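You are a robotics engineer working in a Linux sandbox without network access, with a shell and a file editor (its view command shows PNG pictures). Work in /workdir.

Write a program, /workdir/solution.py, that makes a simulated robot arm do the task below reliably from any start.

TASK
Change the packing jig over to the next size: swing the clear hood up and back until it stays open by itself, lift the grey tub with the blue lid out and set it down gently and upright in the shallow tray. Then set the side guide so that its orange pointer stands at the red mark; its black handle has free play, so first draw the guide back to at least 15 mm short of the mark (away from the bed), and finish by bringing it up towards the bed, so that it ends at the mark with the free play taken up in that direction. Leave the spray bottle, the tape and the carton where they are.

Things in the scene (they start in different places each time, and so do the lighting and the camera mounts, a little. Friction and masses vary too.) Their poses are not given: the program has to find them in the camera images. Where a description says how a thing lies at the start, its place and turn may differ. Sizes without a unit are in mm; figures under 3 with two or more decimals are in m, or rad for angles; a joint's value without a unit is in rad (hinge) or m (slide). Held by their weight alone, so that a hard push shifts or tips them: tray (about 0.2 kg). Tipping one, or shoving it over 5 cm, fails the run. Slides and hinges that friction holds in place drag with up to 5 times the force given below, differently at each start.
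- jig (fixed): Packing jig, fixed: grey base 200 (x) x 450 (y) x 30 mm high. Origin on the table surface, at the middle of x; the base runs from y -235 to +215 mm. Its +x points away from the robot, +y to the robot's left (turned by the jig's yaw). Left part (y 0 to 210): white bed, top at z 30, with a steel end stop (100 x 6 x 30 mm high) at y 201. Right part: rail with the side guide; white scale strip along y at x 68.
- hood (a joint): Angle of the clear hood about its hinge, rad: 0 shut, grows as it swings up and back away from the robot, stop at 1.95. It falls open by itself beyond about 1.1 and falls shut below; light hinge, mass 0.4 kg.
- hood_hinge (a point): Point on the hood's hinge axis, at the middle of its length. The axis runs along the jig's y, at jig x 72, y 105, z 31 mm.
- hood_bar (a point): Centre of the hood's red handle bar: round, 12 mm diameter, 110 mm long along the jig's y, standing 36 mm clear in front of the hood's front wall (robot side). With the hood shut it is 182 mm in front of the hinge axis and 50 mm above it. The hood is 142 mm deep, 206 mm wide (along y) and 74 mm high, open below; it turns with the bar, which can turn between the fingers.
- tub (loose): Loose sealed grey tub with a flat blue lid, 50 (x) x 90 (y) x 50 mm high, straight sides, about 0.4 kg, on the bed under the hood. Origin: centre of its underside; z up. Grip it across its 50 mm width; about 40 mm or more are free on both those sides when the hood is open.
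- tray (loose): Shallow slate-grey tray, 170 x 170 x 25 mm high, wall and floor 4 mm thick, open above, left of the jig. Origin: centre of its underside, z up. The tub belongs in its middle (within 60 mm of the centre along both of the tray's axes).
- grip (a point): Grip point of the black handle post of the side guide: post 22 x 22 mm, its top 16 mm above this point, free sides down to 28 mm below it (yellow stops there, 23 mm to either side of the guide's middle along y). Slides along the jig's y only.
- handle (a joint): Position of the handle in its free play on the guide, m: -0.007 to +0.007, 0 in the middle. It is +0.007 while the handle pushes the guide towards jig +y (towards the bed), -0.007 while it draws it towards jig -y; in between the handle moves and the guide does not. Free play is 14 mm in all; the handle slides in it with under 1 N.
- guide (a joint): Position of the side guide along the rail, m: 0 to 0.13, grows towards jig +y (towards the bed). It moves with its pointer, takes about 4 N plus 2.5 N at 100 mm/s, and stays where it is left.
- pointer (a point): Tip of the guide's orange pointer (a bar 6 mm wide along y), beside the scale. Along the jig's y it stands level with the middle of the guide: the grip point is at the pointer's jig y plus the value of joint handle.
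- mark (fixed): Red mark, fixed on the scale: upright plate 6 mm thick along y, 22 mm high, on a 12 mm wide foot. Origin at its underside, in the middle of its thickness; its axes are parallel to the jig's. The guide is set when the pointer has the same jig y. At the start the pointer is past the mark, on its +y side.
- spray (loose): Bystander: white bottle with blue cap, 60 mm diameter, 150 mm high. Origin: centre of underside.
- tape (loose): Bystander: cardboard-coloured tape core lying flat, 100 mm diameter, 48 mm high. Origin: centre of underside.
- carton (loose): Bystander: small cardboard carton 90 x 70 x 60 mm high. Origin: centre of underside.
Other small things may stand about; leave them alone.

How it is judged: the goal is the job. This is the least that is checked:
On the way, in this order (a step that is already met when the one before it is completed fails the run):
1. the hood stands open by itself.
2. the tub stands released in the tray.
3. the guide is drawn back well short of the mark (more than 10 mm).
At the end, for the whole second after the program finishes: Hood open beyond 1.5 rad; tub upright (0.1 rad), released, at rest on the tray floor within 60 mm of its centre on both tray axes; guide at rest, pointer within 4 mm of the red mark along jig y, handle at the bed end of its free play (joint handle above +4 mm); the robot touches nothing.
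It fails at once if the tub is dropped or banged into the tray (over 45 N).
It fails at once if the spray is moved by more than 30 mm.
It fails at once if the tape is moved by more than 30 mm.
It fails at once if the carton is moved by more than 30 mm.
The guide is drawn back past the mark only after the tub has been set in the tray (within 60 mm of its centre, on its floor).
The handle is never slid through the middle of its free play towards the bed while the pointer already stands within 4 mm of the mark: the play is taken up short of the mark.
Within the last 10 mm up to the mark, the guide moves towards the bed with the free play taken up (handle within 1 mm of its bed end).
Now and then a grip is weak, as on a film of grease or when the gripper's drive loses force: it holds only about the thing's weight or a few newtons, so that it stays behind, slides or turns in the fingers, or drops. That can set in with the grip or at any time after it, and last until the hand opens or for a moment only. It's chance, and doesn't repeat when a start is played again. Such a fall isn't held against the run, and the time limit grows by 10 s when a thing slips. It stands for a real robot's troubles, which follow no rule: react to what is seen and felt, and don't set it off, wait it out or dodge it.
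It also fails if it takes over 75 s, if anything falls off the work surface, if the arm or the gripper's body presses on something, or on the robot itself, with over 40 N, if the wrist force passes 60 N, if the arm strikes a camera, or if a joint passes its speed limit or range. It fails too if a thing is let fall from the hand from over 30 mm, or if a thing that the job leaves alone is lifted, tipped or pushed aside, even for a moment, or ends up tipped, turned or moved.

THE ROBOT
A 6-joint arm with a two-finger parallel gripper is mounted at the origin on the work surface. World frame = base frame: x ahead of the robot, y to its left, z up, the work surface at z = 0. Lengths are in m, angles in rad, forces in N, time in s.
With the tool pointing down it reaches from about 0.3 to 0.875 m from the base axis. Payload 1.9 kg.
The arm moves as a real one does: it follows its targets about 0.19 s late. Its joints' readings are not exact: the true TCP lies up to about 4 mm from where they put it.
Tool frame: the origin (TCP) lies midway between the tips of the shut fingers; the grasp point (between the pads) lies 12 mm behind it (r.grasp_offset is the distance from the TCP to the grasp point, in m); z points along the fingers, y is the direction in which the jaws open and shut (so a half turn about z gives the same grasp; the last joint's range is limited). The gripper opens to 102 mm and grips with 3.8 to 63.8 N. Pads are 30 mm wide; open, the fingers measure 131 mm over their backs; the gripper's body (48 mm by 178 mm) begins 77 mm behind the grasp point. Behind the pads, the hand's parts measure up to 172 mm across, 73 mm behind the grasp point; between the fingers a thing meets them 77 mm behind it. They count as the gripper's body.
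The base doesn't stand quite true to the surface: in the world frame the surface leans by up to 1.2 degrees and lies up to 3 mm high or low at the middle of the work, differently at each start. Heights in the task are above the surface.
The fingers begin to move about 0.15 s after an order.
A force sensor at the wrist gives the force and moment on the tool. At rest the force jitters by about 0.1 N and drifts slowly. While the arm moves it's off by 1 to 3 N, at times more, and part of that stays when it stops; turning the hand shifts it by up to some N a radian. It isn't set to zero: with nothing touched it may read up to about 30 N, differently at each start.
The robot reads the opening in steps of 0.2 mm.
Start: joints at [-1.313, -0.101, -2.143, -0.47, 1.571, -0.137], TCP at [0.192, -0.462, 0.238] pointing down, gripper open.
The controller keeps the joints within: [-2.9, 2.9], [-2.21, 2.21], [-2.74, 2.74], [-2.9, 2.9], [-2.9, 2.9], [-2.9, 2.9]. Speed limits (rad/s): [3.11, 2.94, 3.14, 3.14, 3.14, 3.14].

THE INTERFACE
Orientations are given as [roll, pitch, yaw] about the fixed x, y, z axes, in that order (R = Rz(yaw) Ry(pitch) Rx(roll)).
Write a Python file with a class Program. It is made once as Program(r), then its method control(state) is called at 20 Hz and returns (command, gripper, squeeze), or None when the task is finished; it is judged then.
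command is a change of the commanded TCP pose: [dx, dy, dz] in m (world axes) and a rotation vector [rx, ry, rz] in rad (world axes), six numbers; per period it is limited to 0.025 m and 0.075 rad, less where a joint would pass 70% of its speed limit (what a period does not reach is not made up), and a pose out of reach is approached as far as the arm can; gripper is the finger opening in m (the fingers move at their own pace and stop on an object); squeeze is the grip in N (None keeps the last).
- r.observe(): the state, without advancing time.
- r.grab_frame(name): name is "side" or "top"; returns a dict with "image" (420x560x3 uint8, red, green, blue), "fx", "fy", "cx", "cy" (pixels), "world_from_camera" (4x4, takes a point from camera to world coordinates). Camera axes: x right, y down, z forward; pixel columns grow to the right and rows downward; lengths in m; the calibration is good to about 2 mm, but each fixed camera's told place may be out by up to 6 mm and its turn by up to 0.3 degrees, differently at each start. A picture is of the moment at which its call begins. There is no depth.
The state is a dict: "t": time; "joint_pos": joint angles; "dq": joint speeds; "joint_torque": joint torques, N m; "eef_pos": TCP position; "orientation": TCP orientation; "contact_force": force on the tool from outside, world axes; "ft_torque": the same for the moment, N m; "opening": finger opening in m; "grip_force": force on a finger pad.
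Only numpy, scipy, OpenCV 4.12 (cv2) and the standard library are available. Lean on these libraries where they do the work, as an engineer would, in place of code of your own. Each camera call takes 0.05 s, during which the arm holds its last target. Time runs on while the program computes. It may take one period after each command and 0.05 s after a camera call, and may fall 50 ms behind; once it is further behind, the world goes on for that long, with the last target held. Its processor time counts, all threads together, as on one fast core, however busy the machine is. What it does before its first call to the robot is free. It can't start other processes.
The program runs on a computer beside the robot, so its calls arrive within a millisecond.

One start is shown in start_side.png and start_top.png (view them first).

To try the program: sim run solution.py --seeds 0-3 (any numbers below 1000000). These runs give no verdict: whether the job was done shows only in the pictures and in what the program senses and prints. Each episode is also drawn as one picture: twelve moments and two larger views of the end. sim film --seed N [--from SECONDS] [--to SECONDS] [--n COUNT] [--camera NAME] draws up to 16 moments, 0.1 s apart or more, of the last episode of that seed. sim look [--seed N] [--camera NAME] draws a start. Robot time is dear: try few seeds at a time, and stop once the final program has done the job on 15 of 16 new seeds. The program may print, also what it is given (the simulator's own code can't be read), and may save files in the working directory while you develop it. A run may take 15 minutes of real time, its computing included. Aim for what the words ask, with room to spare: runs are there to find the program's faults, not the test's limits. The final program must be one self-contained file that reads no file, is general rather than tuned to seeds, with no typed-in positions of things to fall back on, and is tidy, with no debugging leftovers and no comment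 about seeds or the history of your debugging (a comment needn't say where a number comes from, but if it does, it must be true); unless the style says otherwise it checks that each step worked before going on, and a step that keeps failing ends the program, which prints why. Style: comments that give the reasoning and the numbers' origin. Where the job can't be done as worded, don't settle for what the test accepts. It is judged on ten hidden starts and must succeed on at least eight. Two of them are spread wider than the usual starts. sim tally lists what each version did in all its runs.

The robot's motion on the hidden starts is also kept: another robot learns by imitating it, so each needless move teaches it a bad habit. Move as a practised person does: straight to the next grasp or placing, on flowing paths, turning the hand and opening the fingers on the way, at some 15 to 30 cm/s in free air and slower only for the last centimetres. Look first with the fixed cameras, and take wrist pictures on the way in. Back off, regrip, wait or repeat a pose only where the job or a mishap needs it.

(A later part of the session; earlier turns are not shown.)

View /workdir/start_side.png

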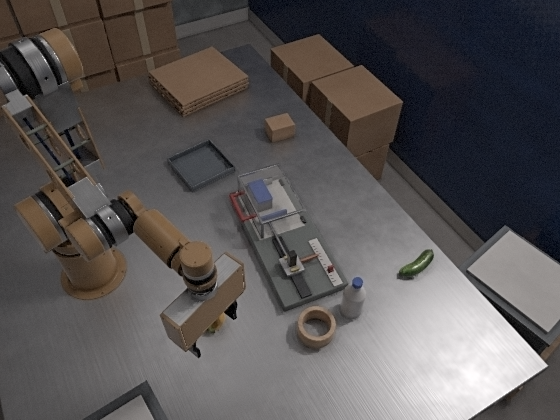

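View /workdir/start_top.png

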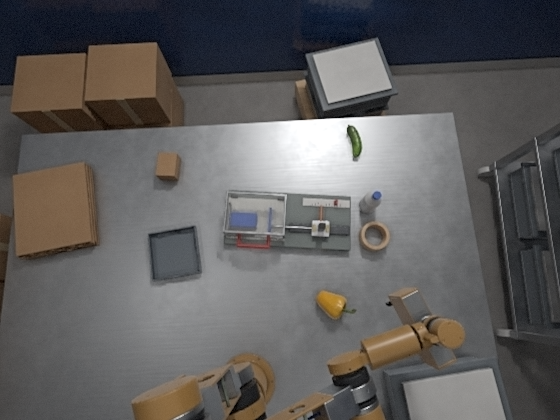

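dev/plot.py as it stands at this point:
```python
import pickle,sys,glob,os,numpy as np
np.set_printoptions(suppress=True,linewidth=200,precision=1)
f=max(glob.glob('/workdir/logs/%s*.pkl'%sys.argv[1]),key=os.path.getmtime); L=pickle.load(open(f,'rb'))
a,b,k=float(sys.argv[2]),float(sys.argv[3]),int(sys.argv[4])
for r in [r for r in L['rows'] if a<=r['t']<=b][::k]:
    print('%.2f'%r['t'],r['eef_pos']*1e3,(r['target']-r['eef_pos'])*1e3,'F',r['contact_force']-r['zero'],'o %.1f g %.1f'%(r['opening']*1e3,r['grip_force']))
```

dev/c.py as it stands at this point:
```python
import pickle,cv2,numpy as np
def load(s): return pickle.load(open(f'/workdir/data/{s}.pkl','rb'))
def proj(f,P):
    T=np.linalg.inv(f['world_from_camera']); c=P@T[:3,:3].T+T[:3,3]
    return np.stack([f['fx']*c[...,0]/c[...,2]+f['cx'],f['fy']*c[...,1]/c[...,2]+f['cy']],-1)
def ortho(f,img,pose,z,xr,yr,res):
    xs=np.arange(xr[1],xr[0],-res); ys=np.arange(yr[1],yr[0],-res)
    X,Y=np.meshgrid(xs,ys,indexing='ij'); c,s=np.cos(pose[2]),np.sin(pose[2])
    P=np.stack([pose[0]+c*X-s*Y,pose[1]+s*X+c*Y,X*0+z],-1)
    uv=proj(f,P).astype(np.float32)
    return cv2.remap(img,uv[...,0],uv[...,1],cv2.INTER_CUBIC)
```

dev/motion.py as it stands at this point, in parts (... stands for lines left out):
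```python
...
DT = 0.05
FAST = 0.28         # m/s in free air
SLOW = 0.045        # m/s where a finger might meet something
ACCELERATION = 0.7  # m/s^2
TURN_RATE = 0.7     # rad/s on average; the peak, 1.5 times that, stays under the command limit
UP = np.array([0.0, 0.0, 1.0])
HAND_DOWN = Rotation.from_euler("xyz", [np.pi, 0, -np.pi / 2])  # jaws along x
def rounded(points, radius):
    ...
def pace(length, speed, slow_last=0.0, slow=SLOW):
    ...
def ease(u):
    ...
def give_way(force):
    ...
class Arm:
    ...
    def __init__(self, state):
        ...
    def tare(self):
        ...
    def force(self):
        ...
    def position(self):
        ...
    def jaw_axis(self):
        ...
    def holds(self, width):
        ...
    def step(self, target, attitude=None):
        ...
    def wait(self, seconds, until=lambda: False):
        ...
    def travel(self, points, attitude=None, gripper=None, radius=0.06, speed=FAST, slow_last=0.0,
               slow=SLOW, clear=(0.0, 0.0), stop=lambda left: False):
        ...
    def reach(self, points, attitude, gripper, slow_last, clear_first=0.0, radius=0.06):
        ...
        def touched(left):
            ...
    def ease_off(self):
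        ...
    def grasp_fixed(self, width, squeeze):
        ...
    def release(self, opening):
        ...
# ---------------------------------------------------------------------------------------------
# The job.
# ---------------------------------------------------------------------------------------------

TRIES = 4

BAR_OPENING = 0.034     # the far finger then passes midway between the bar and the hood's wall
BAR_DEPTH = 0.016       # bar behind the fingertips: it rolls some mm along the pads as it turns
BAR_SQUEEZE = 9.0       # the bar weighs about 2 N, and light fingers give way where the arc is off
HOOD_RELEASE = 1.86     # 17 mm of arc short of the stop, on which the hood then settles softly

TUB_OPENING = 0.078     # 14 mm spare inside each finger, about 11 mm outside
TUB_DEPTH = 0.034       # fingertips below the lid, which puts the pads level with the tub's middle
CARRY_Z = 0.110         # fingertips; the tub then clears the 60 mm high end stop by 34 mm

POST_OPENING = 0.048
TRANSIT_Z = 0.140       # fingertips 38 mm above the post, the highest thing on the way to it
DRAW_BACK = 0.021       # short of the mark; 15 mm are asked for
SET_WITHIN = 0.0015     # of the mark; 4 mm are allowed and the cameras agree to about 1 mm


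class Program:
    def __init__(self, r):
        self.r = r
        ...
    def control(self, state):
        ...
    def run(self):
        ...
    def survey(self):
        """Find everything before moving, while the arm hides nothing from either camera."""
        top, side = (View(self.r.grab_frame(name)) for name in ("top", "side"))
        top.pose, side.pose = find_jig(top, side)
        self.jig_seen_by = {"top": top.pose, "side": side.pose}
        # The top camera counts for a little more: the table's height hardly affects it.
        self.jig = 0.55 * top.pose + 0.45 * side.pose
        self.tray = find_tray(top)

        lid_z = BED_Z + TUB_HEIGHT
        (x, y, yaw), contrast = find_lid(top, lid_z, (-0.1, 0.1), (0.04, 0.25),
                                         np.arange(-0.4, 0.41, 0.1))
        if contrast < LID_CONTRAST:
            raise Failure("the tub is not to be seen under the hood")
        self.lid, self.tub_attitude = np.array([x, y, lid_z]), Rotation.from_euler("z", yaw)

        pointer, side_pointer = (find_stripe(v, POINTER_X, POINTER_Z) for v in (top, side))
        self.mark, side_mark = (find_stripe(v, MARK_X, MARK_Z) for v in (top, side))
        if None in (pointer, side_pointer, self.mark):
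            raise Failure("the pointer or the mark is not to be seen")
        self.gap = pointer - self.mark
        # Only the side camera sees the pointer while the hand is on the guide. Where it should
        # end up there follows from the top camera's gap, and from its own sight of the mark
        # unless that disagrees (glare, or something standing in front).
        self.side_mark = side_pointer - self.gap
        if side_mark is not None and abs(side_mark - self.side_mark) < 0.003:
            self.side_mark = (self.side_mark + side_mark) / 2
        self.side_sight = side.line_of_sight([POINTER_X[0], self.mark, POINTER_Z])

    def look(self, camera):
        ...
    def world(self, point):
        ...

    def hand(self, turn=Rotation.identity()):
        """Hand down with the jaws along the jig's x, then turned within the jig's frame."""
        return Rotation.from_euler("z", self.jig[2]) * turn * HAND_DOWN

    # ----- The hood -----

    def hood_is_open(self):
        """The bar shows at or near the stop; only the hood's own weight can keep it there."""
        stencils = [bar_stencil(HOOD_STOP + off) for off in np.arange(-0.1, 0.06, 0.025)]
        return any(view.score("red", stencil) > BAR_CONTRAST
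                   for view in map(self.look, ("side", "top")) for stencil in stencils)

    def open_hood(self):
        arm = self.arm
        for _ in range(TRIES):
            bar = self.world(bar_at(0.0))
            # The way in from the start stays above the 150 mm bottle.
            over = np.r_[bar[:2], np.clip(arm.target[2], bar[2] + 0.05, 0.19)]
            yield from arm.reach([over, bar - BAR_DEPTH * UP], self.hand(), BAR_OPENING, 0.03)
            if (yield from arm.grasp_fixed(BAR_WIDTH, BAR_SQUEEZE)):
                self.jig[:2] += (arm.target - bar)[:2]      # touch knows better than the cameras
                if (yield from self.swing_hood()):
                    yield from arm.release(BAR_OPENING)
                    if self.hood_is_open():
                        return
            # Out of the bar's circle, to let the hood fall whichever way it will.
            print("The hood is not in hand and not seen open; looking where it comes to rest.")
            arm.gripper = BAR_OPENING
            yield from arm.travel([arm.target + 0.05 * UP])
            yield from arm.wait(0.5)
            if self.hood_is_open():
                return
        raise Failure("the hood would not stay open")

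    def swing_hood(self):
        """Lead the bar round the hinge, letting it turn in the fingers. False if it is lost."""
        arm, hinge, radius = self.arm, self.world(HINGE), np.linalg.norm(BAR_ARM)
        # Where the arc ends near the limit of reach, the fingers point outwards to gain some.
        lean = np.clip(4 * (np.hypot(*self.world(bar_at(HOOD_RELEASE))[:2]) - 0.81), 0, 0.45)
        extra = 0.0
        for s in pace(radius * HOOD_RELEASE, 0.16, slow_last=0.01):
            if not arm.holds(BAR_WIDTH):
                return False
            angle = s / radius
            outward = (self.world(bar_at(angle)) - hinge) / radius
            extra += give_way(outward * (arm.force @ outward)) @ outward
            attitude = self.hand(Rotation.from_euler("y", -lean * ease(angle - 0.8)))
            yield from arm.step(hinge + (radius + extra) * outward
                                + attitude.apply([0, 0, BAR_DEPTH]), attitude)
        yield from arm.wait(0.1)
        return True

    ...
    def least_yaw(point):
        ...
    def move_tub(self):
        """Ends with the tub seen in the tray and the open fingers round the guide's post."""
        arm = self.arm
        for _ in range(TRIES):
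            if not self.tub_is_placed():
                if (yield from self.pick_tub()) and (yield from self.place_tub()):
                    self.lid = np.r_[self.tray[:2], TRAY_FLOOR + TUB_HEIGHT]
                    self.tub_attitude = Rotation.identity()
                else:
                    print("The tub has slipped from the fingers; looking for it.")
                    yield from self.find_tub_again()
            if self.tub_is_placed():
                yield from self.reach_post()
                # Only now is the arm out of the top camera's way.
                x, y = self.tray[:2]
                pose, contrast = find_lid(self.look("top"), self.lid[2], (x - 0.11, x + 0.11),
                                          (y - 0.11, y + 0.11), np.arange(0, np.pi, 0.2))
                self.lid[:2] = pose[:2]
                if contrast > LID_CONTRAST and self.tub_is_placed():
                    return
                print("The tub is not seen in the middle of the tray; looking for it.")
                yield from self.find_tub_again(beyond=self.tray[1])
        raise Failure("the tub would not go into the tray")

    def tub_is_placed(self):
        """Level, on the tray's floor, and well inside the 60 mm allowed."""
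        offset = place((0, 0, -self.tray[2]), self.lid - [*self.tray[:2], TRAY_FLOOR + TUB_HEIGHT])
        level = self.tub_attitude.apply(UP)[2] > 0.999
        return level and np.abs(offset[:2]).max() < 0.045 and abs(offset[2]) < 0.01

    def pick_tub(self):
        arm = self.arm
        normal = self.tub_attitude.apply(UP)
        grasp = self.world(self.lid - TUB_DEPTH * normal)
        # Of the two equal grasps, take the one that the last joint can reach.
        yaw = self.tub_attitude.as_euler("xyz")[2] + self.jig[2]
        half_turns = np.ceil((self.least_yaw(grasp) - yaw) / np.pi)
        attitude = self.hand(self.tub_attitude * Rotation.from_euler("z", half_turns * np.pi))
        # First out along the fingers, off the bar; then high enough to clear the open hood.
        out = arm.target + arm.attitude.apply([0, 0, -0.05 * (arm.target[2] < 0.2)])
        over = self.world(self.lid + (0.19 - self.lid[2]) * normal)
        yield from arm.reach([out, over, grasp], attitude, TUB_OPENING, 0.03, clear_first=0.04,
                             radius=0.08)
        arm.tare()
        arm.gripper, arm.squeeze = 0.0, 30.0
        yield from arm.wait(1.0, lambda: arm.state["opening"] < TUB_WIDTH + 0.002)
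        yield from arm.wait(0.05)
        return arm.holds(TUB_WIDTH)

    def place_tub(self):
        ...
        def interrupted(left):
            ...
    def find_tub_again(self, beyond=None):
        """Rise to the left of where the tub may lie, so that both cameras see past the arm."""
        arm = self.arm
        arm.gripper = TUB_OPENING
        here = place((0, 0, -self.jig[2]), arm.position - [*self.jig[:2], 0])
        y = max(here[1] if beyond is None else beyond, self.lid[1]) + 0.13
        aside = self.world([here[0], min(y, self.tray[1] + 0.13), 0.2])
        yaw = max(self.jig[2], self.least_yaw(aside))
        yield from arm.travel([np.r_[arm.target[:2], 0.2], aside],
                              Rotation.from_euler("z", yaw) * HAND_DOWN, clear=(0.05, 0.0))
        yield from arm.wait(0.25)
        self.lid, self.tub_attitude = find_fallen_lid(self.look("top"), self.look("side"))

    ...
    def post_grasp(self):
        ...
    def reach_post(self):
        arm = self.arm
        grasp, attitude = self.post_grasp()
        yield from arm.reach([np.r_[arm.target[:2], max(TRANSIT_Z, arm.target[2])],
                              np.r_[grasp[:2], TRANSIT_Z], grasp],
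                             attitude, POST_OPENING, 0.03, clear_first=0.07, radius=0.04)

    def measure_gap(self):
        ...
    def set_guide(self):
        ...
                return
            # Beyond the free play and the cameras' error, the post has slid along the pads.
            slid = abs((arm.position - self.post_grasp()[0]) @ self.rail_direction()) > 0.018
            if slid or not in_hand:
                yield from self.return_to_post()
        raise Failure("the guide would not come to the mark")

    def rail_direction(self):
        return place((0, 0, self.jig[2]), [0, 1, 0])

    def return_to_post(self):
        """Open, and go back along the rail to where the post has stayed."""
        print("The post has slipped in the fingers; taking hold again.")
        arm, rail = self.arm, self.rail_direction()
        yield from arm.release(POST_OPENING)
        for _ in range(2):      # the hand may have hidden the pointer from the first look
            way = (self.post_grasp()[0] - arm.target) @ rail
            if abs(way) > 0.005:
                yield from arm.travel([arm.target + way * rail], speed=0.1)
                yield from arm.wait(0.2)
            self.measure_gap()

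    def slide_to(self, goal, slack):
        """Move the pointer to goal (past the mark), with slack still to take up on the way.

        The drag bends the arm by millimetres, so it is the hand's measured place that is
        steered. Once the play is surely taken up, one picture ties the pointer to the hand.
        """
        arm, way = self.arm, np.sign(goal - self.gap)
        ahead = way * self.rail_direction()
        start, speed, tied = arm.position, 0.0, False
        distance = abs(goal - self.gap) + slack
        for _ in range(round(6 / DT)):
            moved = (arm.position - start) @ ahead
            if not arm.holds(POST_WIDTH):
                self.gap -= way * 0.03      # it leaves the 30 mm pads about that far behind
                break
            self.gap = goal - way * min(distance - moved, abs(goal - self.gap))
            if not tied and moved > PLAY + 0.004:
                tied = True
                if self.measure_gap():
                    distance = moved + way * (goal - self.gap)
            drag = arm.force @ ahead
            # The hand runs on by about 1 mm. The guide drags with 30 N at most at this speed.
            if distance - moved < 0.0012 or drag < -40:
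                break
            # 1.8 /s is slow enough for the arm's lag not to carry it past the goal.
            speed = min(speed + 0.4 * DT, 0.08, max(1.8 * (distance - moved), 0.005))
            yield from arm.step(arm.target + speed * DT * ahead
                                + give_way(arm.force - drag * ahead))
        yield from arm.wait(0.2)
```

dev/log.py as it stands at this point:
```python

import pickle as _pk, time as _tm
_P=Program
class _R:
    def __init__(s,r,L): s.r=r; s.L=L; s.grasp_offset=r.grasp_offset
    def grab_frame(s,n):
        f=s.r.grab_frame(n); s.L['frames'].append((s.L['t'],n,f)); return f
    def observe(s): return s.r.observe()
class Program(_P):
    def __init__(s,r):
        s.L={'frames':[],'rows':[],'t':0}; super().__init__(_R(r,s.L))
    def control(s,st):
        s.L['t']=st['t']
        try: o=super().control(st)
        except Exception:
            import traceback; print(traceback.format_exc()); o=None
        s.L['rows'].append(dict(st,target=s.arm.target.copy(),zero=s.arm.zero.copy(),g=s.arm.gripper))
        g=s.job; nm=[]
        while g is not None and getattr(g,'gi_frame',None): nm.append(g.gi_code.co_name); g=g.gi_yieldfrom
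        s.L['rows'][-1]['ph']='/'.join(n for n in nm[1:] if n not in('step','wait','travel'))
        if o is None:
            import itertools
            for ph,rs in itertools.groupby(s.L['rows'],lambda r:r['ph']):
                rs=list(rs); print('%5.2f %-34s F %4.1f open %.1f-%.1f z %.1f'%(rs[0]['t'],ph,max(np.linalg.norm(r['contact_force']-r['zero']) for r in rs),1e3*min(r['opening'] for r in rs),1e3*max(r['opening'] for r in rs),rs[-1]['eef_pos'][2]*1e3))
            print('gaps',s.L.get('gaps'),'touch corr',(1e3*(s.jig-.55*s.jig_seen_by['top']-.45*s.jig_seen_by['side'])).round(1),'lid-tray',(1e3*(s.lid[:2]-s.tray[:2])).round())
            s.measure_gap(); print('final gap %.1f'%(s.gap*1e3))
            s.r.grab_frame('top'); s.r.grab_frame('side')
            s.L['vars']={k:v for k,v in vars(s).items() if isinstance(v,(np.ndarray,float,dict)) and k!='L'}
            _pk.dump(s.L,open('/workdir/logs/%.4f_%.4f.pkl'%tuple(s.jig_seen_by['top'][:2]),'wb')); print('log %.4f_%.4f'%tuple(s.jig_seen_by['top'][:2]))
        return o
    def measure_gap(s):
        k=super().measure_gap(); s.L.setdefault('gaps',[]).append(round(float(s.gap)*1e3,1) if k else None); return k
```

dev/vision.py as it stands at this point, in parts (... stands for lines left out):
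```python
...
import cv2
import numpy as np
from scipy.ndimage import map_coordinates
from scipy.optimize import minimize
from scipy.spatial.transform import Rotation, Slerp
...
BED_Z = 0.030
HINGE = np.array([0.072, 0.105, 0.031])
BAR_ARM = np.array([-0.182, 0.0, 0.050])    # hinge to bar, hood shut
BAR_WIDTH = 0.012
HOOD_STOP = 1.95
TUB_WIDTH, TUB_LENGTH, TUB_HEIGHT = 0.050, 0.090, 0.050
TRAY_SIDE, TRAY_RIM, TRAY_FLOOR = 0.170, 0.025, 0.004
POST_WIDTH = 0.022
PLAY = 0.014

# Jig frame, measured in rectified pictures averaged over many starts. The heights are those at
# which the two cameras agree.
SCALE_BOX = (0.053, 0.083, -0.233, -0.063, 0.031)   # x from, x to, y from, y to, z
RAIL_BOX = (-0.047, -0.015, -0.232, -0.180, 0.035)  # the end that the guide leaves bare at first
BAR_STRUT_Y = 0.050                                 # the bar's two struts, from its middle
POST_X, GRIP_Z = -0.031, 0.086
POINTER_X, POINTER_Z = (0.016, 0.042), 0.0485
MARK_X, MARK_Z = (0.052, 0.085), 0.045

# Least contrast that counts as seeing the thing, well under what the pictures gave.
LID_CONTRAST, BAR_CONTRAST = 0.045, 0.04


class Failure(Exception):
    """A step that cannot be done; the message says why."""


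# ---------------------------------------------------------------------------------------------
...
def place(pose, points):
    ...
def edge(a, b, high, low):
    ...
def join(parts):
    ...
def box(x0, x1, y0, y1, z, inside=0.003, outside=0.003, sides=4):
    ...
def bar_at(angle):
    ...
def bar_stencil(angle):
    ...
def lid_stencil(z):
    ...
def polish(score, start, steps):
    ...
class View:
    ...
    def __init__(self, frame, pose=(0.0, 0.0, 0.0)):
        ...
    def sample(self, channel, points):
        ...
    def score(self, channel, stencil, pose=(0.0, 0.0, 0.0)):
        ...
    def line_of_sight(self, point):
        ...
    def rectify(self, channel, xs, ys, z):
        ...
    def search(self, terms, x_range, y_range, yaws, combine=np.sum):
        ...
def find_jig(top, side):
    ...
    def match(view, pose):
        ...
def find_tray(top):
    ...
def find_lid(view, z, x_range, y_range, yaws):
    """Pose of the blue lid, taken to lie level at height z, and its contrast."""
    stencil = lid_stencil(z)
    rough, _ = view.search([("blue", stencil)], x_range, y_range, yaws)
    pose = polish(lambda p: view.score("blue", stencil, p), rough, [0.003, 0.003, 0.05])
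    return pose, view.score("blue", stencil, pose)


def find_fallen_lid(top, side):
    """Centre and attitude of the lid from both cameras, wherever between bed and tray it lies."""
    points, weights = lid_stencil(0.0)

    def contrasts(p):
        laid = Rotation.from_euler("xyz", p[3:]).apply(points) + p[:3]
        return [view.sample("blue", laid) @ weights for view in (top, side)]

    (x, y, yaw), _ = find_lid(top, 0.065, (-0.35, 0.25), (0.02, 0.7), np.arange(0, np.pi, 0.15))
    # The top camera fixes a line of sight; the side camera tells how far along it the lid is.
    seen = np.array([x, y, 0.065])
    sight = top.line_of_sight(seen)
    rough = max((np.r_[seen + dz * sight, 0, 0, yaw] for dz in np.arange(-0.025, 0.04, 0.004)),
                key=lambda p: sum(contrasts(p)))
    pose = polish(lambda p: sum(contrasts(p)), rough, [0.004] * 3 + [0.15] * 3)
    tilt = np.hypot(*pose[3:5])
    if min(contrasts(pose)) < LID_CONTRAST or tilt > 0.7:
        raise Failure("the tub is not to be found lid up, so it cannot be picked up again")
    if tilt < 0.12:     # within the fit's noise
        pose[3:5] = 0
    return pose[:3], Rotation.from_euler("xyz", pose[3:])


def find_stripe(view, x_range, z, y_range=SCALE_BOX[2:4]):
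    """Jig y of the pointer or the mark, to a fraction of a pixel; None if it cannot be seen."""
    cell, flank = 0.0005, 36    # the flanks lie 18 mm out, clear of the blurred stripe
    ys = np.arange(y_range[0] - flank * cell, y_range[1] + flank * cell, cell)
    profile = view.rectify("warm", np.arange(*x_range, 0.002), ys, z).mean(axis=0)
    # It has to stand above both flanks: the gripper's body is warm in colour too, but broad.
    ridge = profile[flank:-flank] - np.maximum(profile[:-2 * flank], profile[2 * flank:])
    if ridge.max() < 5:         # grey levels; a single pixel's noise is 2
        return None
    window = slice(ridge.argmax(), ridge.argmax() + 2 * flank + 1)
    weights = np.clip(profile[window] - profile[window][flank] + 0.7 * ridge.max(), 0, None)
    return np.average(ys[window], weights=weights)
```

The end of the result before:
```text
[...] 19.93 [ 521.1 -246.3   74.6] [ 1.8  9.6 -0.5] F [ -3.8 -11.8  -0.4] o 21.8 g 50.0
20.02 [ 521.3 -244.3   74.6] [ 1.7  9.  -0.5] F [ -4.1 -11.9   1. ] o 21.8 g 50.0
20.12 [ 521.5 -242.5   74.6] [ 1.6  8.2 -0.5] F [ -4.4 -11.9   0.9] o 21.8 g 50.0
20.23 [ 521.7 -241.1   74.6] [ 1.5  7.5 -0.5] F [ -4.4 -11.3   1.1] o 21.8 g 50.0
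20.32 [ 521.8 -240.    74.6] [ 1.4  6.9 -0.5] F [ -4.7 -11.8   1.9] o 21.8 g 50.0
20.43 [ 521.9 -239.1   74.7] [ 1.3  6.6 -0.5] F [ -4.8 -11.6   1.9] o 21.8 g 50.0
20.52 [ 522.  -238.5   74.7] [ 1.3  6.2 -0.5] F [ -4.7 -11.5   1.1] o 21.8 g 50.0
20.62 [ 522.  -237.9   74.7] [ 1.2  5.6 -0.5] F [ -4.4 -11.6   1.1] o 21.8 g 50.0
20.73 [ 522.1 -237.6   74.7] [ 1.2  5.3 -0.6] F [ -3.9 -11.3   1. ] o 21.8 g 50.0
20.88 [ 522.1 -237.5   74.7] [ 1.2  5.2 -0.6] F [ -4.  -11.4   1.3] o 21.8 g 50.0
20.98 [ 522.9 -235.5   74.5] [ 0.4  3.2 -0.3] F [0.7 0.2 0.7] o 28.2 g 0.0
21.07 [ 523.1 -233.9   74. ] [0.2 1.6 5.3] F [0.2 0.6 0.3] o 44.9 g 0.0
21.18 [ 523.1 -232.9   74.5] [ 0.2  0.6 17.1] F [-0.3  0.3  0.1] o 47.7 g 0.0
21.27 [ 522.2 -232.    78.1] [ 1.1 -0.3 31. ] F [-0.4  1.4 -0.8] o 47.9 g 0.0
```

```bash
cd /workdir; python3 - <<'E'
s=open('dev/motion.py').read()
def rep(a,b):
    global s
    assert s.count(a)==1,a
    s=s.replace(a,b)
def between(a,b,new):
    global s
    i=s.index(a); j=s.index(b,i) if b else len(s); s=s[:i]+new+s[j:]
rep("BAR_DEPTH = 0.016 ","BAR_DEPTH = 0.018 ")
between("    def hood_is_open","    def swing_hood",'''    def hood_shows_at(self, angle):
        """Whether either camera sees the bar within 0.1 rad of that hood angle."""
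        stencils = [bar_stencil(angle + off) for off in np.arange(-0.1, 0.06, 0.025)]
        return any(view.score("red", stencil) > BAR_CONTRAST
                   for view in map(self.look, ("side", "top")) for stencil in stencils)

    def open_hood(self):
        arm = self.arm
        for _ in range(TRIES):
            bar = self.world(bar_at(0.0))
            # The way in from the start stays above the 150 mm bottle.
            over = np.r_[bar[:2], np.clip(arm.target[2], bar[2] + 0.05, 0.19)]
            yield from arm.reach([over, bar - BAR_DEPTH * UP], self.hand(), BAR_OPENING, 0.033)
            if (yield from arm.grasp_fixed(BAR_WIDTH, BAR_SQUEEZE)):
                self.jig[:2] += (arm.target - bar)[:2]      # touch knows better than the cameras
                if (yield from self.swing_hood()):
                    yield from arm.release(BAR_OPENING)
                    if self.hood_shows_at(HOOD_STOP):
                        return
            print("The bar has slipped from the fingers; watching which way the hood falls.")
            yield from arm.travel([arm.target + 0.05 * UP], gripper=BAR_OPENING)
            for _ in range(8):      # near its balance it takes a while to make up its mind
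                yield from arm.wait(0.15)
                if self.hood_shows_at(HOOD_STOP):
                    return
                if self.hood_shows_at(0.0):
                    break
        raise Failure("the hood would not stay open")

''')
rep("TUB_OPENING, 0.03, clear_first","TUB_OPENING, 0.038, clear_first")
rep("POST_OPENING, 0.03, clear_first","POST_OPENING, 0.033, clear_first")
between("    def measure_gap",None,'''    def rail_direction(self):
        return place((0, 0, self.jig[2]), [0, 1, 0])

    def measure_gap(self):
        """Update how far the pointer is past the mark; False if it cannot be seen."""
        expected = self.side_mark + self.gap
        pointer = find_stripe(self.look("side"), POINTER_X, POINTER_Z,
                              (expected - 0.05, expected + 0.05))
        if pointer is not None:
            self.gap = pointer - self.side_mark
        return pointer is not None

    def set_guide(self):
        arm = self.arm
        drawn_back, slack = False, PLAY / 2     # at first the handle may be anywhere in its play
        for _ in range(2 * TRIES):
            if arm.gripper > 0 and not (yield from arm.grasp_fixed(POST_WIDTH, 50.0)):
                yield from self.return_to_post()
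                continue
            goal, creep = (0.0, 0.007) if drawn_back else (-DRAW_BACK, 0.03)
            yield from self.slide_to(goal, slack, creep)
            slack = 0.0
            seen = self.measure_gap()
            if not seen:
                self.gap += 0.02    # the hand hides it only when it has stayed that far behind
            elif not drawn_back and self.gap < -0.016:
                drawn_back, slack = True, PLAY
            elif drawn_back and self.gap > SET_WITHIN + 0.001:
                drawn_back, slack = False, PLAY     # it may only come to the mark from behind
            elif drawn_back and self.gap > -SET_WITHIN:
                # Let go while still pushing, so that the handle stays at the bed end of its play.
                yield from arm.release(POST_OPENING)
                yield from arm.travel([arm.target + 0.055 * UP])
                if not self.measure_gap() or abs(self.gap) > 0.003:
                    raise Failure("the pointer is not seen at the mark after letting go")
                return
            if not (seen and arm.holds(POST_WIDTH) and abs(self.gap - goal) < 0.005):
                yield from self.return_to_post()
        raise Failure("the guide would not come to the mark")

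    def return_to_post(self):
        """Open, and go back along the rail to where the post has stayed."""
        print("The guide has not followed the hand; taking hold again.")
        arm, rail = self.arm, self.rail_direction()
        yield from arm.release(POST_OPENING)
        for _ in range(2):      # the hand may have hidden the pointer from the first look
            way = (self.post_grasp()[0] - arm.target) @ rail
            if abs(way) > 0.005:
                yield from arm.travel([arm.target + way * rail], speed=0.1)
                yield from arm.wait(0.2)
            self.measure_gap()

    def slide_to(self, goal, slack, creep):
        """Bring the pointer to goal (past the mark), taking up slack first and ending at creep.

        The drag bends the arm by millimetres, so it is the hand's measured place that is
        steered. Once the play is surely taken up, one picture ties the pointer to the hand.
        """
        arm, way = self.arm, np.sign(goal - self.gap)
        ahead = way * self.rail_direction()
        start, speed, tied = arm.position, 0.0, False
        distance = abs(goal - self.gap) + slack
        for _ in range(round(6 / DT)):
            moved = (arm.position - start) @ ahead
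            if not arm.holds(POST_WIDTH):
                self.gap -= way * 0.026     # half a pad and half the post: it has left the fingers
                break
            self.gap = goal - way * min(distance - moved, way * (goal - self.gap))
            if not tied and moved > PLAY + 0.004:
                tied = True
                if self.measure_gap():
                    distance = moved + way * (goal - self.gap)
            # The hand runs on for about 0.15 s. The guide drags with 30 N at most at 80 mm/s, so
            # much more than that is an end stop.
            drag = arm.force @ ahead
            if distance - moved < 0.15 * creep or drag < -38:
                break
            # Closing in at 1.8 /s is slow enough for the arm's lag not to carry it past the goal.
            speed = min(speed + 0.4 * DT, 0.08, max(1.8 * (distance - moved), creep))
            yield from arm.step(arm.target + speed * DT * ahead
                                + give_way(arm.force - drag * ahead))
        yield from arm.wait(0.2)
''')
rep("DRAW_BACK = 0.021 ","DRAW_BACK = 0.022 ")
open('dev/motion.py','w').write(s)
s=open('dev/vision.py').read()
rep("0.045, 0.04\n","0.045, 0.07\n")
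open('dev/vision.py','w').write(s)
s=open('dev/log.py').read()
s+='''    def hood_shows_at(s,a):
        k=super().hood_shows_at(a); t,n,f=s.L['frames'][-1]; v=View(f,s.jig_seen_by[n])
        print('hood',a,k,n,round(max(v.score('red',bar_stencil(a+o)) for o in np.arange(-.1,.06,.025)),2)); return k
_fl=find_lid
def find_lid(*a):
    o=_fl(*a); print('lid',o[0].round(3),round(o[1],2)); return o
_ff=find_fallen_lid
def find_fallen_lid(*a):
    o=_ff(*a); print('fallen',o[0].round(3),o[1].as_euler('xyz').round(2)); return o
'''
open('dev/log.py','w').write(s)
E
cat > dev/inj.py <<'E'

_Q=Program
class Program(_Q):
    # (phase suffix, periods into it, opening, periods held)
    def control(s,st):
        o=super().control(st)
        if o is None: return o
        if not hasattr(s,'plan'):
            k=min(PLANS,key=lambda k:abs(k-s.jig[0])); s.plan=[list(p)+[0] for p in PLANS[k]]
        ph=s.L['rows'][-1]['ph']
        for p in s.plan:
            if ph.endswith(p[0]) or p[4]>p[1]: p[4]+=1
            if p[1]<p[4]<=p[1]+p[3] and o[1]==0: return o[0],p[2],o[2]
        return o
PLANS={.54:[('swing_hood',14,.016,5),('place_tub',0,.054,12),('slide_to',8,.026,12)],
       .62:[('swing_hood',30,.03,4),('place_tub',14,.056,5),('slide_to',52,.026,22)],
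       .572:[('swing_hood',1,.016,10),('place_tub',22,.056,5),('slide_to',14,.026,8)]}
E
cat dev/vision.py dev/motion.py dev/log.py dev/inj.py > dev/try_inj.py; sim run dev/try_inj.py --seeds 0-2
```

```text
seed 0: ran (31.02 s, 0.32 s of it while the program computed)
  peaks (forces smoothed over 0.04 s; joint_speed as a share of its limit): {'wrist_N': 21.47, 'joint_speed': 0.35}
  printed:
    lid [-0.01   0.146 -0.089] 0.12
    hood 1.95 True side 0.18
    The tub has slipped from the fingers; looking for it.
    lid [-0.008  0.148  3.043] 0.21
    fallen [-0.01   0.146  0.076] [0.   0.   3.06]
    lid [-0.111  0.418  3.083] 0.14
    The guide has not followed the hand; taking hold again.
     0.00 open_hood/reach                    F  1.2 open 33.9-102.0 z 67.3
     3.82 open_hood/grasp_fixed              F  3.1 open 11.9-33.9 z 64.2
     4.17 open_hood/swing_hood               F 22.2 open 11.7-15.9 z 177.0
     6.87 open_hood/release                  F  6.0 open 11.9-18.2 z 175.6
     7.12 move_tub/pick_tub/reach            F  2.3 open 28.0-78.0 z 51.7
     9.57 move_tub/pick_tub                  F  1.2 open 50.0-78.0 z 47.2
     9.92 move_tub/place_tub                 F  3.7 open 47.5-54.1 z 112.4
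    10.77 move_tub/find_tub_again            F  3.0 open 3.0-78.0 z 200.8
    11.97 move_tub/pick_tub/reach            F  1.8 open 78.0-78.0 z 47.8
    14.47 move_tub/pick_tub                  F  0.6 open 49.8-78.0 z 43.0
    14.82 move_tub/place_tub                 F  5.8 open 49.8-50.0 z 20.7
    17.62 move_tub/place_tub/ease_off        F 12.1 open 50.0-50.0 z 20.1
    17.67 move_tub/place_tub/release         F 18.5 open 50.0-56.4 z 20.3
    17.92 move_tub/reach_post/reach          F  1.4 open 47.9-78.0 z 81.0
    21.47 set_guide/grasp_fixed              F 18.8 open 22.5-47.9 z 76.2
    21.87 set_guide/slide_to                 F 18.2 open 0.4-26.1 z 75.7
    23.37 set_guide/return_to_post/release   F  0.9 open 0.4-33.1 z 75.8
    23.77 set_guide/return_to_post           F  1.2 open 42.8-47.9 z 76.2
    25.07 set_guide/grasp_fixed              F 17.4 open 22.0-47.9 z 76.2
    25.47 set_guide/slide_to                 F 23.2 open 21.8-21.8 z 75.9
    28.67 set_guide/release                  F 10.2 open 21.8-28.2 z 75.6
    28.97 set_guide                          F  1.7 open 39.4-47.9 z 112.7
    29.52                                    F  1.8 open 47.9-47.9 z 119.0
    gaps [26.6, None, 25.9, 26.0, 5.4, -23.1, -18.4, 0.3, 0.6] touch corr [-0. -0. -0.] lid-tray [ 5. -2.]
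    final gap 0.6
    log 0.5415_-0.1224
seed 1: ran (30.84 s, 0.29 s of it while the program computed)
  peaks (forces smoothed over 0.04 s; joint_speed as a share of its limit): {'wrist_N': 22.03, 'joint_speed': 0.4}
  printed:
    lid [-0.011  0.141  0.02 ] 0.12
    hood 1.95 True side 0.15
    The tub has slipped from the fingers; looking for it.
    lid [-0.035  0.264  2.992] 0.19
    fallen [-0.031  0.269  0.049] [-0.14  0.17  3.  ]
    lid [-0.05   0.387  3.008] 0.17
    The guide has not followed the hand; taking hold again.
     0.00 open_hood/reach                    F  2.3 open 33.9-102.0 z 67.7
     4.19 open_hood/grasp_fixed              F 19.4 open 11.9-33.9 z 65.7
     4.69 open_hood/swing_hood               F 21.7 open 11.9-29.5 z 176.9
     7.39 open_hood/release                  F  4.6 open 11.9-18.2 z 174.9
     7.64 move_tub/pick_tub/reach            F  1.9 open 28.0-78.0 z 51.2
    10.09 move_tub/pick_tub                  F  1.8 open 50.0-78.0 z 46.8
    10.44 move_tub/place_tub                 F  4.5 open 49.4-56.0 z 112.6
    11.64 move_tub/find_tub_again            F  2.2 open 3.4-78.0 z 200.6
    12.84 move_tub/pick_tub/reach            F  1.4 open 78.0-78.0 z 20.5
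    15.39 move_tub/pick_tub                  F  9.5 open 54.1-78.0 z 16.3
    16.44 move_tub/place_tub                 F  9.5 open 50.0-54.1 z 22.2
    18.64 move_tub/place_tub/ease_off        F 13.3 open 50.2-50.2 z 21.8
    18.69 move_tub/place_tub/release         F 21.4 open 50.2-56.6 z 21.4
    18.94 move_tub/reach_post/reach          F  1.8 open 47.9-78.0 z 79.7
    22.44 set_guide/grasp_fixed              F 11.2 open 22.3-47.9 z 75.6
    22.84 set_guide/slide_to                 F 24.2 open 21.8-26.1 z 74.5
    26.09 set_guide/return_to_post/release   F  0.9 open 26.1-32.4 z 74.9
    26.39 set_guide/return_to_post           F  1.9 open 42.2-47.9 z 75.3
    26.84 set_guide/grasp_fixed              F 12.3 open 22.3-47.9 z 75.0
    27.29 set_guide/slide_to                 F 14.5 open 21.8-21.8 z 75.1
    28.49 set_guide/release                  F  9.6 open 21.8-28.4 z 75.0
    28.79 set_guide                          F  1.8 open 39.6-47.9 z 113.0
    29.34                                    F  0.5 open 47.9-47.9 z 119.3
    gaps [37.8, -23.3, -18.4, -6.4, -5.7, -5.8, -0.7, -0.5] touch corr [ 4.   0.4 -0. ] lid-tray [ 2. -5.]
    final gap -0.5
    log 0.6191_0.0120
seed 2: ran (30.88 s, 0.28 s of it while the program computed)
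  peaks (forces smoothed over 0.04 s; joint_speed as a share of its limit): {'wrist_N': 24.19, 'joint_speed': 0.33}
  printed:
    lid [-0.016  0.142 -0.069] 0.11
    hood 1.95 True side 0.14
    The tub has slipped from the fingers; looking for it.
    lid [-0.097  0.331  2.916] 0.25
    fallen [-0.097  0.328  0.07 ] [-0.44 -0.1   2.99]
    lid [-0.128  0.435  2.976] 0.09
    The guide has not followed the hand; taking hold again.
     0.00 open_hood/reach                    F  1.3 open 33.9-102.0 z 68.9
     3.88 open_hood/grasp_fixed              F 21.6 open 13.1-33.9 z 62.2
     4.43 open_hood/swing_hood               F 23.9 open 11.7-31.2 z 178.4
     7.13 open_hood/release                  F  2.4 open 11.7-18.2 z 176.4
     7.38 move_tub/pick_tub/reach            F  2.4 open 28.0-78.0 z 49.8
     9.88 move_tub/pick_tub                  F  5.3 open 49.8-78.0 z 46.7
    10.23 move_tub/place_tub                 F  6.7 open 49.4-56.0 z 110.3
    11.83 move_tub/find_tub_again            F  3.0 open 3.4-78.0 z 202.4
    13.28 move_tub/pick_tub/reach            F  1.9 open 78.0-78.0 z 43.9
    15.98 move_tub/pick_tub                  F  2.9 open 49.8-78.0 z 40.3
    16.33 move_tub/place_tub                 F  6.5 open 49.8-50.0 z 27.2
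    18.23 move_tub/place_tub/ease_off        F 22.0 open 50.0-50.0 z 26.5
    18.28 move_tub/place_tub/release         F 21.8 open 50.0-56.4 z 26.2
    18.53 move_tub/reach_post/reach          F  1.7 open 47.9-78.0 z 78.4
    22.23 set_guide/grasp_fixed              F 13.5 open 22.0-47.9 z 75.1
    22.63 set_guide/slide_to                 F 27.4 open 21.2-26.1 z 75.5
    24.13 set_guide/return_to_post/release   F 18.6 open 21.2-27.6 z 75.6
    24.43 set_guide/return_to_post           F  1.4 open 39.0-47.9 z 75.9
    25.13 set_guide/grasp_fixed              F  9.1 open 22.0-47.9 z 75.8
    25.58 set_guide/slide_to                 F 27.3 open 21.6-21.6 z 75.8
    28.53 set_guide/release                  F 12.8 open 21.6-28.2 z 75.5
    28.83 set_guide                          F  1.5 open 39.4-47.9 z 112.2
    29.38                                    F  0.9 open 47.9-47.9 z 118.5
    gaps [26.9, 2.3, 2.2, 2.3, -15.5, -22.0, -16.8, 0.6, 0.7] touch corr [-4.8  0.5  0. ] lid-tray [-4. -5.]
    final gap 0.7
    log 0.5722_-0.0915
seed 0 drawn, picture: /workdir/pics/film_37_0.png
seed 1 drawn, picture: /workdir/pics/film_37_1.png
seed 2 drawn, picture: /workdir/pics/film_37_2.png
3 run
```

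```bash
cd /workdir; python3 dev/plot.py 0.572 4.4 6.4 2; python3 dev/plot.py 0.619 15.3 17 3; cat > dev/z.py <<'E'
import pickle,glob,cv2,numpy as np
from vision import *
from c import load
o=[]
for k in('0.5415','0.619','0.572'):
    L=pickle.load(open(glob.glob(f'logs/{k}*')[0],'rb')); F=[x for x in L['frames'] if 11<x[0]<14]
    o.append(np.hstack([cv2.resize(F[0][2]['image'][170:300,110:270,::-1],(640,520),interpolation=cv2.INTER_CUBIC),cv2.resize(F[1][2]['image'][100:230,160:320,::-1],(640,520),interpolation=cv2.INTER_CUBIC)]))
cv2.imwrite('/tmp/a.png',np.vstack(o))
r=[]
for s in range(30):
    d=load(s); V=[View(d[n][0]) for n in('top','side')]
    V[0].pose,V[1].pose=find_jig(*V); x,y,_=find_tray(V[0])
    r.append(find_lid(V[0],.054,(x-.11,x+.11),(y-.11,y+.11),np.arange(0,np.pi,.2))[1])
print(np.round(r,3))
E
python3 dev/z.py
```

View /tmp/a.png

```text
4.43 [470.6  24.9  62.3] [0.6 0.1 2.4] F [-2.7  1.7  1. ] o 11.7 g 9.0
4.53 [470.7  24.9  62.8] [ 3.1 -0.2 10.3] F [-0.6  1.4 -3. ] o 11.7 g 9.0
4.63 [471.2  24.9  64.8] [ 8.1 -0.7 22.2] F [ 7.6 -0.7 -5.9] o 11.7 g 9.0
4.73 [472.5  24.7  70.9] [13.6 -1.2 30.5] F [-2.2 -0.3 -1.8] o 15.5 g 1.3
4.83 [476.   24.2  81.7] [18.1 -1.6 33.5] F [-11.2  -0.    0.7] o 16.1 g 6.0
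4.93 [481.1  23.5  94.5] [21.9 -1.8 34.1] F [-18.9  -1.8   3.4] o 17.0 g 9.0
5.03 [489.2  22.4 108.8] [23.7 -1.8 32.3] F [-19.3  -2.7   4.8] o 20.4 g 9.0
5.13 [498.5  21.2 122.9] [25.4 -1.7 29.9] F [-18.8  -4.4   7.3] o 23.5 g 9.0
5.23 [508.7  19.8 136.2] [27.2 -1.6 27.3] F [-18.2  -4.2   9.2] o 26.5 g 9.0
5.33 [519.9  18.4 148.7] [28.8 -1.6 24.5] F [-18.6  -5.1  11.4] o 29.5 g 9.0
5.43 [532.3  17.  161. ] [30.  -1.6 20.9] F [-18.5  -2.6  14.9] o 31.2 g 8.9
5.53 [545.7  16.5 172.1] [31.1 -2.7 17. ] F [ 0.8 -2.1 -5.8] o 11.7 g 9.0
5.63 [558.9  15.  180.7] [32.9 -2.8 14.3] F [-4.7 -2.6  3.4] o 11.7 g 9.0
5.73 [573.2  13.4 188.6] [34.2 -2.7 10.8] F [-1.8 -3.8  1.3] o 11.7 g 9.0
5.83 [588.   11.8 194.8] [35.3 -2.9  7.7] F [-1.8 -2.   1.5] o 11.7 g 9.0
5.93 [603.3  10.2 199.6] [36.  -3.   4.7] F [-2.3 -3.7  0. ] o 11.7 g 9.0
6.03 [618.9   8.6 203. ] [36.5 -3.1  1.6] F [-2.  -1.4  1.2] o 11.7 g 9.0
6.13 [634.9   6.9 205.2] [36.7 -3.1 -1.6] F [-0.9 -2.1 -0.2] o 11.7 g 9.0
6.23 [650.9   5.2 206. ] [36.6 -3.1 -4.8] F [-0.9 -2.  -0. ] o 11.7 g 9.0
6.33 [667.    3.6 205.4] [36.3 -3.1 -7.9] F [-0.2 -1.1 -0.6] o 11.7 g 9.0
15.34 [567.9 274.3  20.5] [ 0.8  0.8 -5. ] F [ 0.8 -0.4 -0.6] o 78.0 g 0.0
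15.49 [568.2 274.7  16. ] [ 0.5  0.4 -0.6] F [-0.2  0.  -0.3] o 78.0 g 0.0
15.64 [568.6 274.9  16.1] [ 0.1  0.2 -0.6] F [-1.9  0.7 -2.1] o 59.6 g 0.6
15.79 [568.8 275.   16.3] [-0.1  0.1 -0.9] F [-3.7 -1.4  3.7] o 54.1 g 28.2
15.94 [568.8 275.   16.3] [-0.2  0.1 -0.8] F [-5.3 -2.3  6.5] o 54.1 g 28.6
16.09 [568.9 275.   16.3] [-0.2  0.1 -0.8] F [-6.  -2.5  6.5] o 54.1 g 28.6
16.24 [568.9 275.   16.3] [-0.2  0.1 -0.8] F [-6.1 -2.4  6.9] o 54.1 g 28.6
16.39 [568.9 275.   16.3] [-0.2  0.1 -0.8] F [-6.1 -2.3  6.5] o 54.1 g 28.6
16.54 [568.9 275.   16.3] [-0.2  0.1  9.7] F [-6.  -2.5  6.5] o 54.1 g 28.6
16.69 [568.  274.6  19.1] [ 0.7  0.5 33.1] F [ 0.2 -0.1 -4.2] o 54.1 g 27.4
16.84 [568.  274.6  37.8] [-0.3  3.1 54.3] F [ 0.5  0.3 -5.2] o 54.1 g 27.4
16.99 [568.2 275.6  70.5] [-12.   35.   39.5] F [-0.8 -0.9 -2.4] o 54.1 g 27.4
[0.035 0.045 0.02  0.044 0.019 0.026 0.019 0.034 0.015 0.033 0.016 0.028
 0.023 0.009 0.02  0.014 0.03  0.013 0.04  0.016 0.019 0.012 0.034 0.025
 0.023 0.025 0.021 0.021 0.024 0.036]
```

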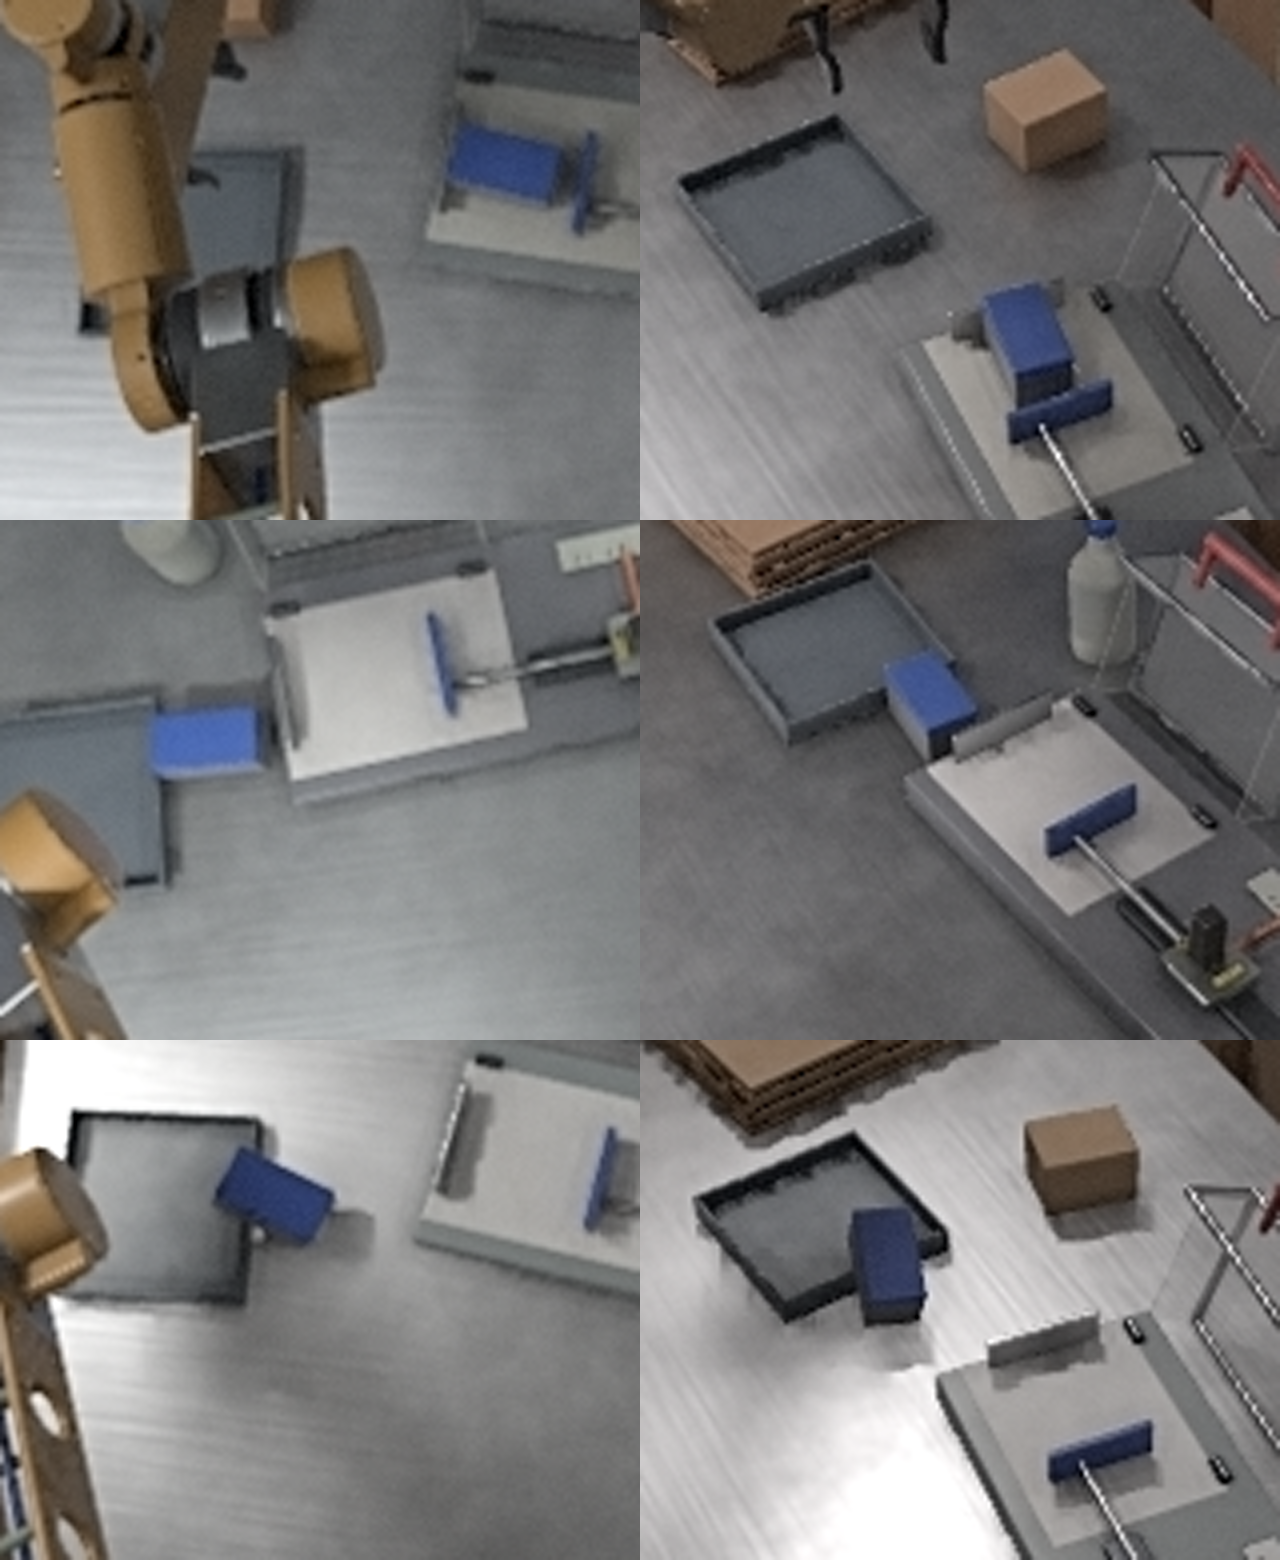

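```bash
cd /workdir; python3 - <<'E'
def rep(a,b):
    global s
    assert s.count(a)==1,a
    s=s.replace(a,b)
def between(a,b,new):
    global s
    i=s.index(a); j=s.index(b,i) if b else len(s); s=s[:i]+new+s[j:]
s=open('dev/vision.py').read()
between("def find_fallen_lid","def find_stripe",'''def find_fallen_lid(top, side):
    """Centre and attitude of the lid from both cameras, wherever between bed and tray it lies."""
    (x, y, yaw), _ = find_lid(top, 0.065, (-0.35, 0.25), (0.02, 0.7), np.arange(0, np.pi, 0.15))
    seen = np.array([x, y, 0.065])
    points, weights = lid_stencil(0.0)
    on_long_side = np.abs(points[:, 0]) - TUB_WIDTH / 2 > np.abs(points[:, 1]) - TUB_LENGTH / 2
    outward = np.sign(points) * np.where(on_long_side[:, None], [1, 0, 0], [0, 1, 0])

    def contrast(p):
        attitude, total = Rotation.from_euler("xyz", p[3:]), 0.0
        for view in (top, side):
            # On the sides that face the camera, the blue ends at the lid's lower edge.
            facing = outward @ attitude.inv().apply(view.line_of_sight(seen)) > 0
            outline = points - np.outer(facing, [0, 0, LID_THICKNESS])
            total += view.sample("blue", attitude.apply(outline) + p[:3]) @ weights / 2
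        return total

    # The top camera fixes a line of sight; the side camera tells how far along it the lid is.
    sight = top.line_of_sight(seen)
    rough = max((np.r_[seen + dz * sight, 0, 0, yaw] for dz in np.arange(-0.025, 0.04, 0.004)),
                key=contrast)
    pose = polish(contrast, rough, [0.004] * 3 + [0.15] * 3)
    if contrast(pose) < LID_CONTRAST or np.hypot(*pose[3:5]) > 0.75:
        raise Failure("the tub is not to be found lid up, so it cannot be picked up again")
    # Propped on the lowest edge there is (21 mm, inside the tray), it tilts by at least 0.23 rad.
    pose[3:5] *= np.abs(pose[3:5]) > 0.19
    return pose[:3], Rotation.from_euler("xyz", pose[3:])


''')
rep("POST_X, GRIP_Z","LID_THICKNESS = 0.008\nPOST_X, GRIP_Z")
rep("0.045, 0.07\n","0.055, 0.07\n")
open('dev/vision.py','w').write(s)
s=open('dev/motion.py').read()
between("        lid_z = BED_Z","        if contrast < LID",'''        lid_z = BED_Z + TUB_HEIGHT
        # Glare on the hood can wash the lid out for one camera, so the better sight is taken.
        (x, y, yaw), contrast = max(
            (find_lid(view, lid_z, (-0.1, 0.1), (0.04, 0.25), np.arange(-0.4, 0.41, 0.1))
             for view in (top, side)), key=lambda found: found[1])
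''')
between("                # Only now is the arm","                print(\"The tub is not",'''                if self.tub_shows_in_tray():    # only now is the arm out of the cameras' way
                    return
''')
rep('''    def tub_is_placed(self):''','''    def tub_shows_in_tray(self):
        x, y = self.tray[:2]
        for view in map(self.look, ("top", "side")):
            pose, contrast = find_lid(view, TRAY_FLOOR + TUB_HEIGHT, (x - 0.11, x + 0.11),
                                      (y - 0.11, y + 0.11), np.arange(0, np.pi, 0.2))
            if contrast > LID_CONTRAST:
                self.lid[:2] = pose[:2]
                return self.tub_is_placed()
        return False

    def tub_is_placed(self):''')
rep("self.lid[1]) + 0.13","self.lid[1]) + 0.15"); rep("self.tray[1] + 0.13","self.tray[1] + 0.16")
rep('''        yield from arm.wait(1.0, lambda: arm.state["opening"] < TUB_WIDTH + 0.002)''','''        yield from arm.wait(1.0, lambda: arm.state["grip_force"] > 20 or not arm.holds(TUB_WIDTH))''')
rep('''            yield from arm.step(hinge + (radius + extra) * outward
                                + attitude.apply([0, 0, BAR_DEPTH]), attitude)''','''            # Over the first radian the bar rolls down the near pad, at up to its 6 mm radius per
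            # radian; the hand allows for most of that.
            depth = BAR_DEPTH - 0.004 * min(angle, 1.0)
            yield from arm.step(hinge + (radius + extra) * outward
                                + attitude.apply([0, 0, depth]), attitude)''')
open('dev/motion.py','w').write(s)
E
cat > dev/z.py <<'E'
import pickle,glob,cv2,numpy as np,vision
from vision import *
from c import load
np.set_printoptions(suppress=True,precision=3)
src=open('dev/vision.py').read().replace("pose[3:5] *= np.abs(pose[3:5]) > 0.19","pass"); N={}; exec(src,N)
S=[]
for k in('0.5415','0.619','0.572'):
    L=pickle.load(open(glob.glob(f'logs/{k}*')[0],'rb')); F=[x for x in L['frames'] if 11<x[0]<14]
    S.append([View(f,L['vars']['jig_seen_by'][n]) for t,n,f in F[:2]])
for s in range(0,30,2):
    d=load(s); V=[View(d[n][0]) for n in('top','side')]; V[0].pose,V[1].pose=find_jig(*V); S.append(V)
for th in(0,.004,.006,.008):
    N['LID_THICKNESS']=th; R=[]
    for V in S:
        try: p,a=N['find_fallen_lid'](*V); R.append([p[2],*a.as_euler('xyz')[:2]*np.sign(np.cos(a.as_euler('xyz')[2]))])
        except Exception as e: R.append([np.nan]*3)
    R=np.array(R); print(th,R[:3].ravel(),np.nanmean(R[3:],0),np.nanstd(R[3:],0),np.isnan(R).sum())
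E
python3 dev/z.py
```

```text
0 [ 0.076  0.093  0.006  0.049  0.138 -0.165  0.07   0.439  0.097] [ 0.077  0.045 -0.134] [0.004 0.012 0.027] 0
0.004 [ 0.078  0.052 -0.052  0.051  0.102 -0.162  0.071  0.355 -0.074] [ 0.078  0.007 -0.126] [0.004 0.01  0.028] 0
0.006 [ 0.079  0.033 -0.154  0.052  0.074 -0.159  0.072  0.357 -0.102] [ 0.079 -0.013 -0.135] [0.004 0.012 0.033] 0
0.008 [ 0.079  0.008 -0.179  0.053  0.048 -0.155  0.074  0.308 -0.074] [ 0.08  -0.032 -0.158] [0.004 0.013 0.038] 0
```

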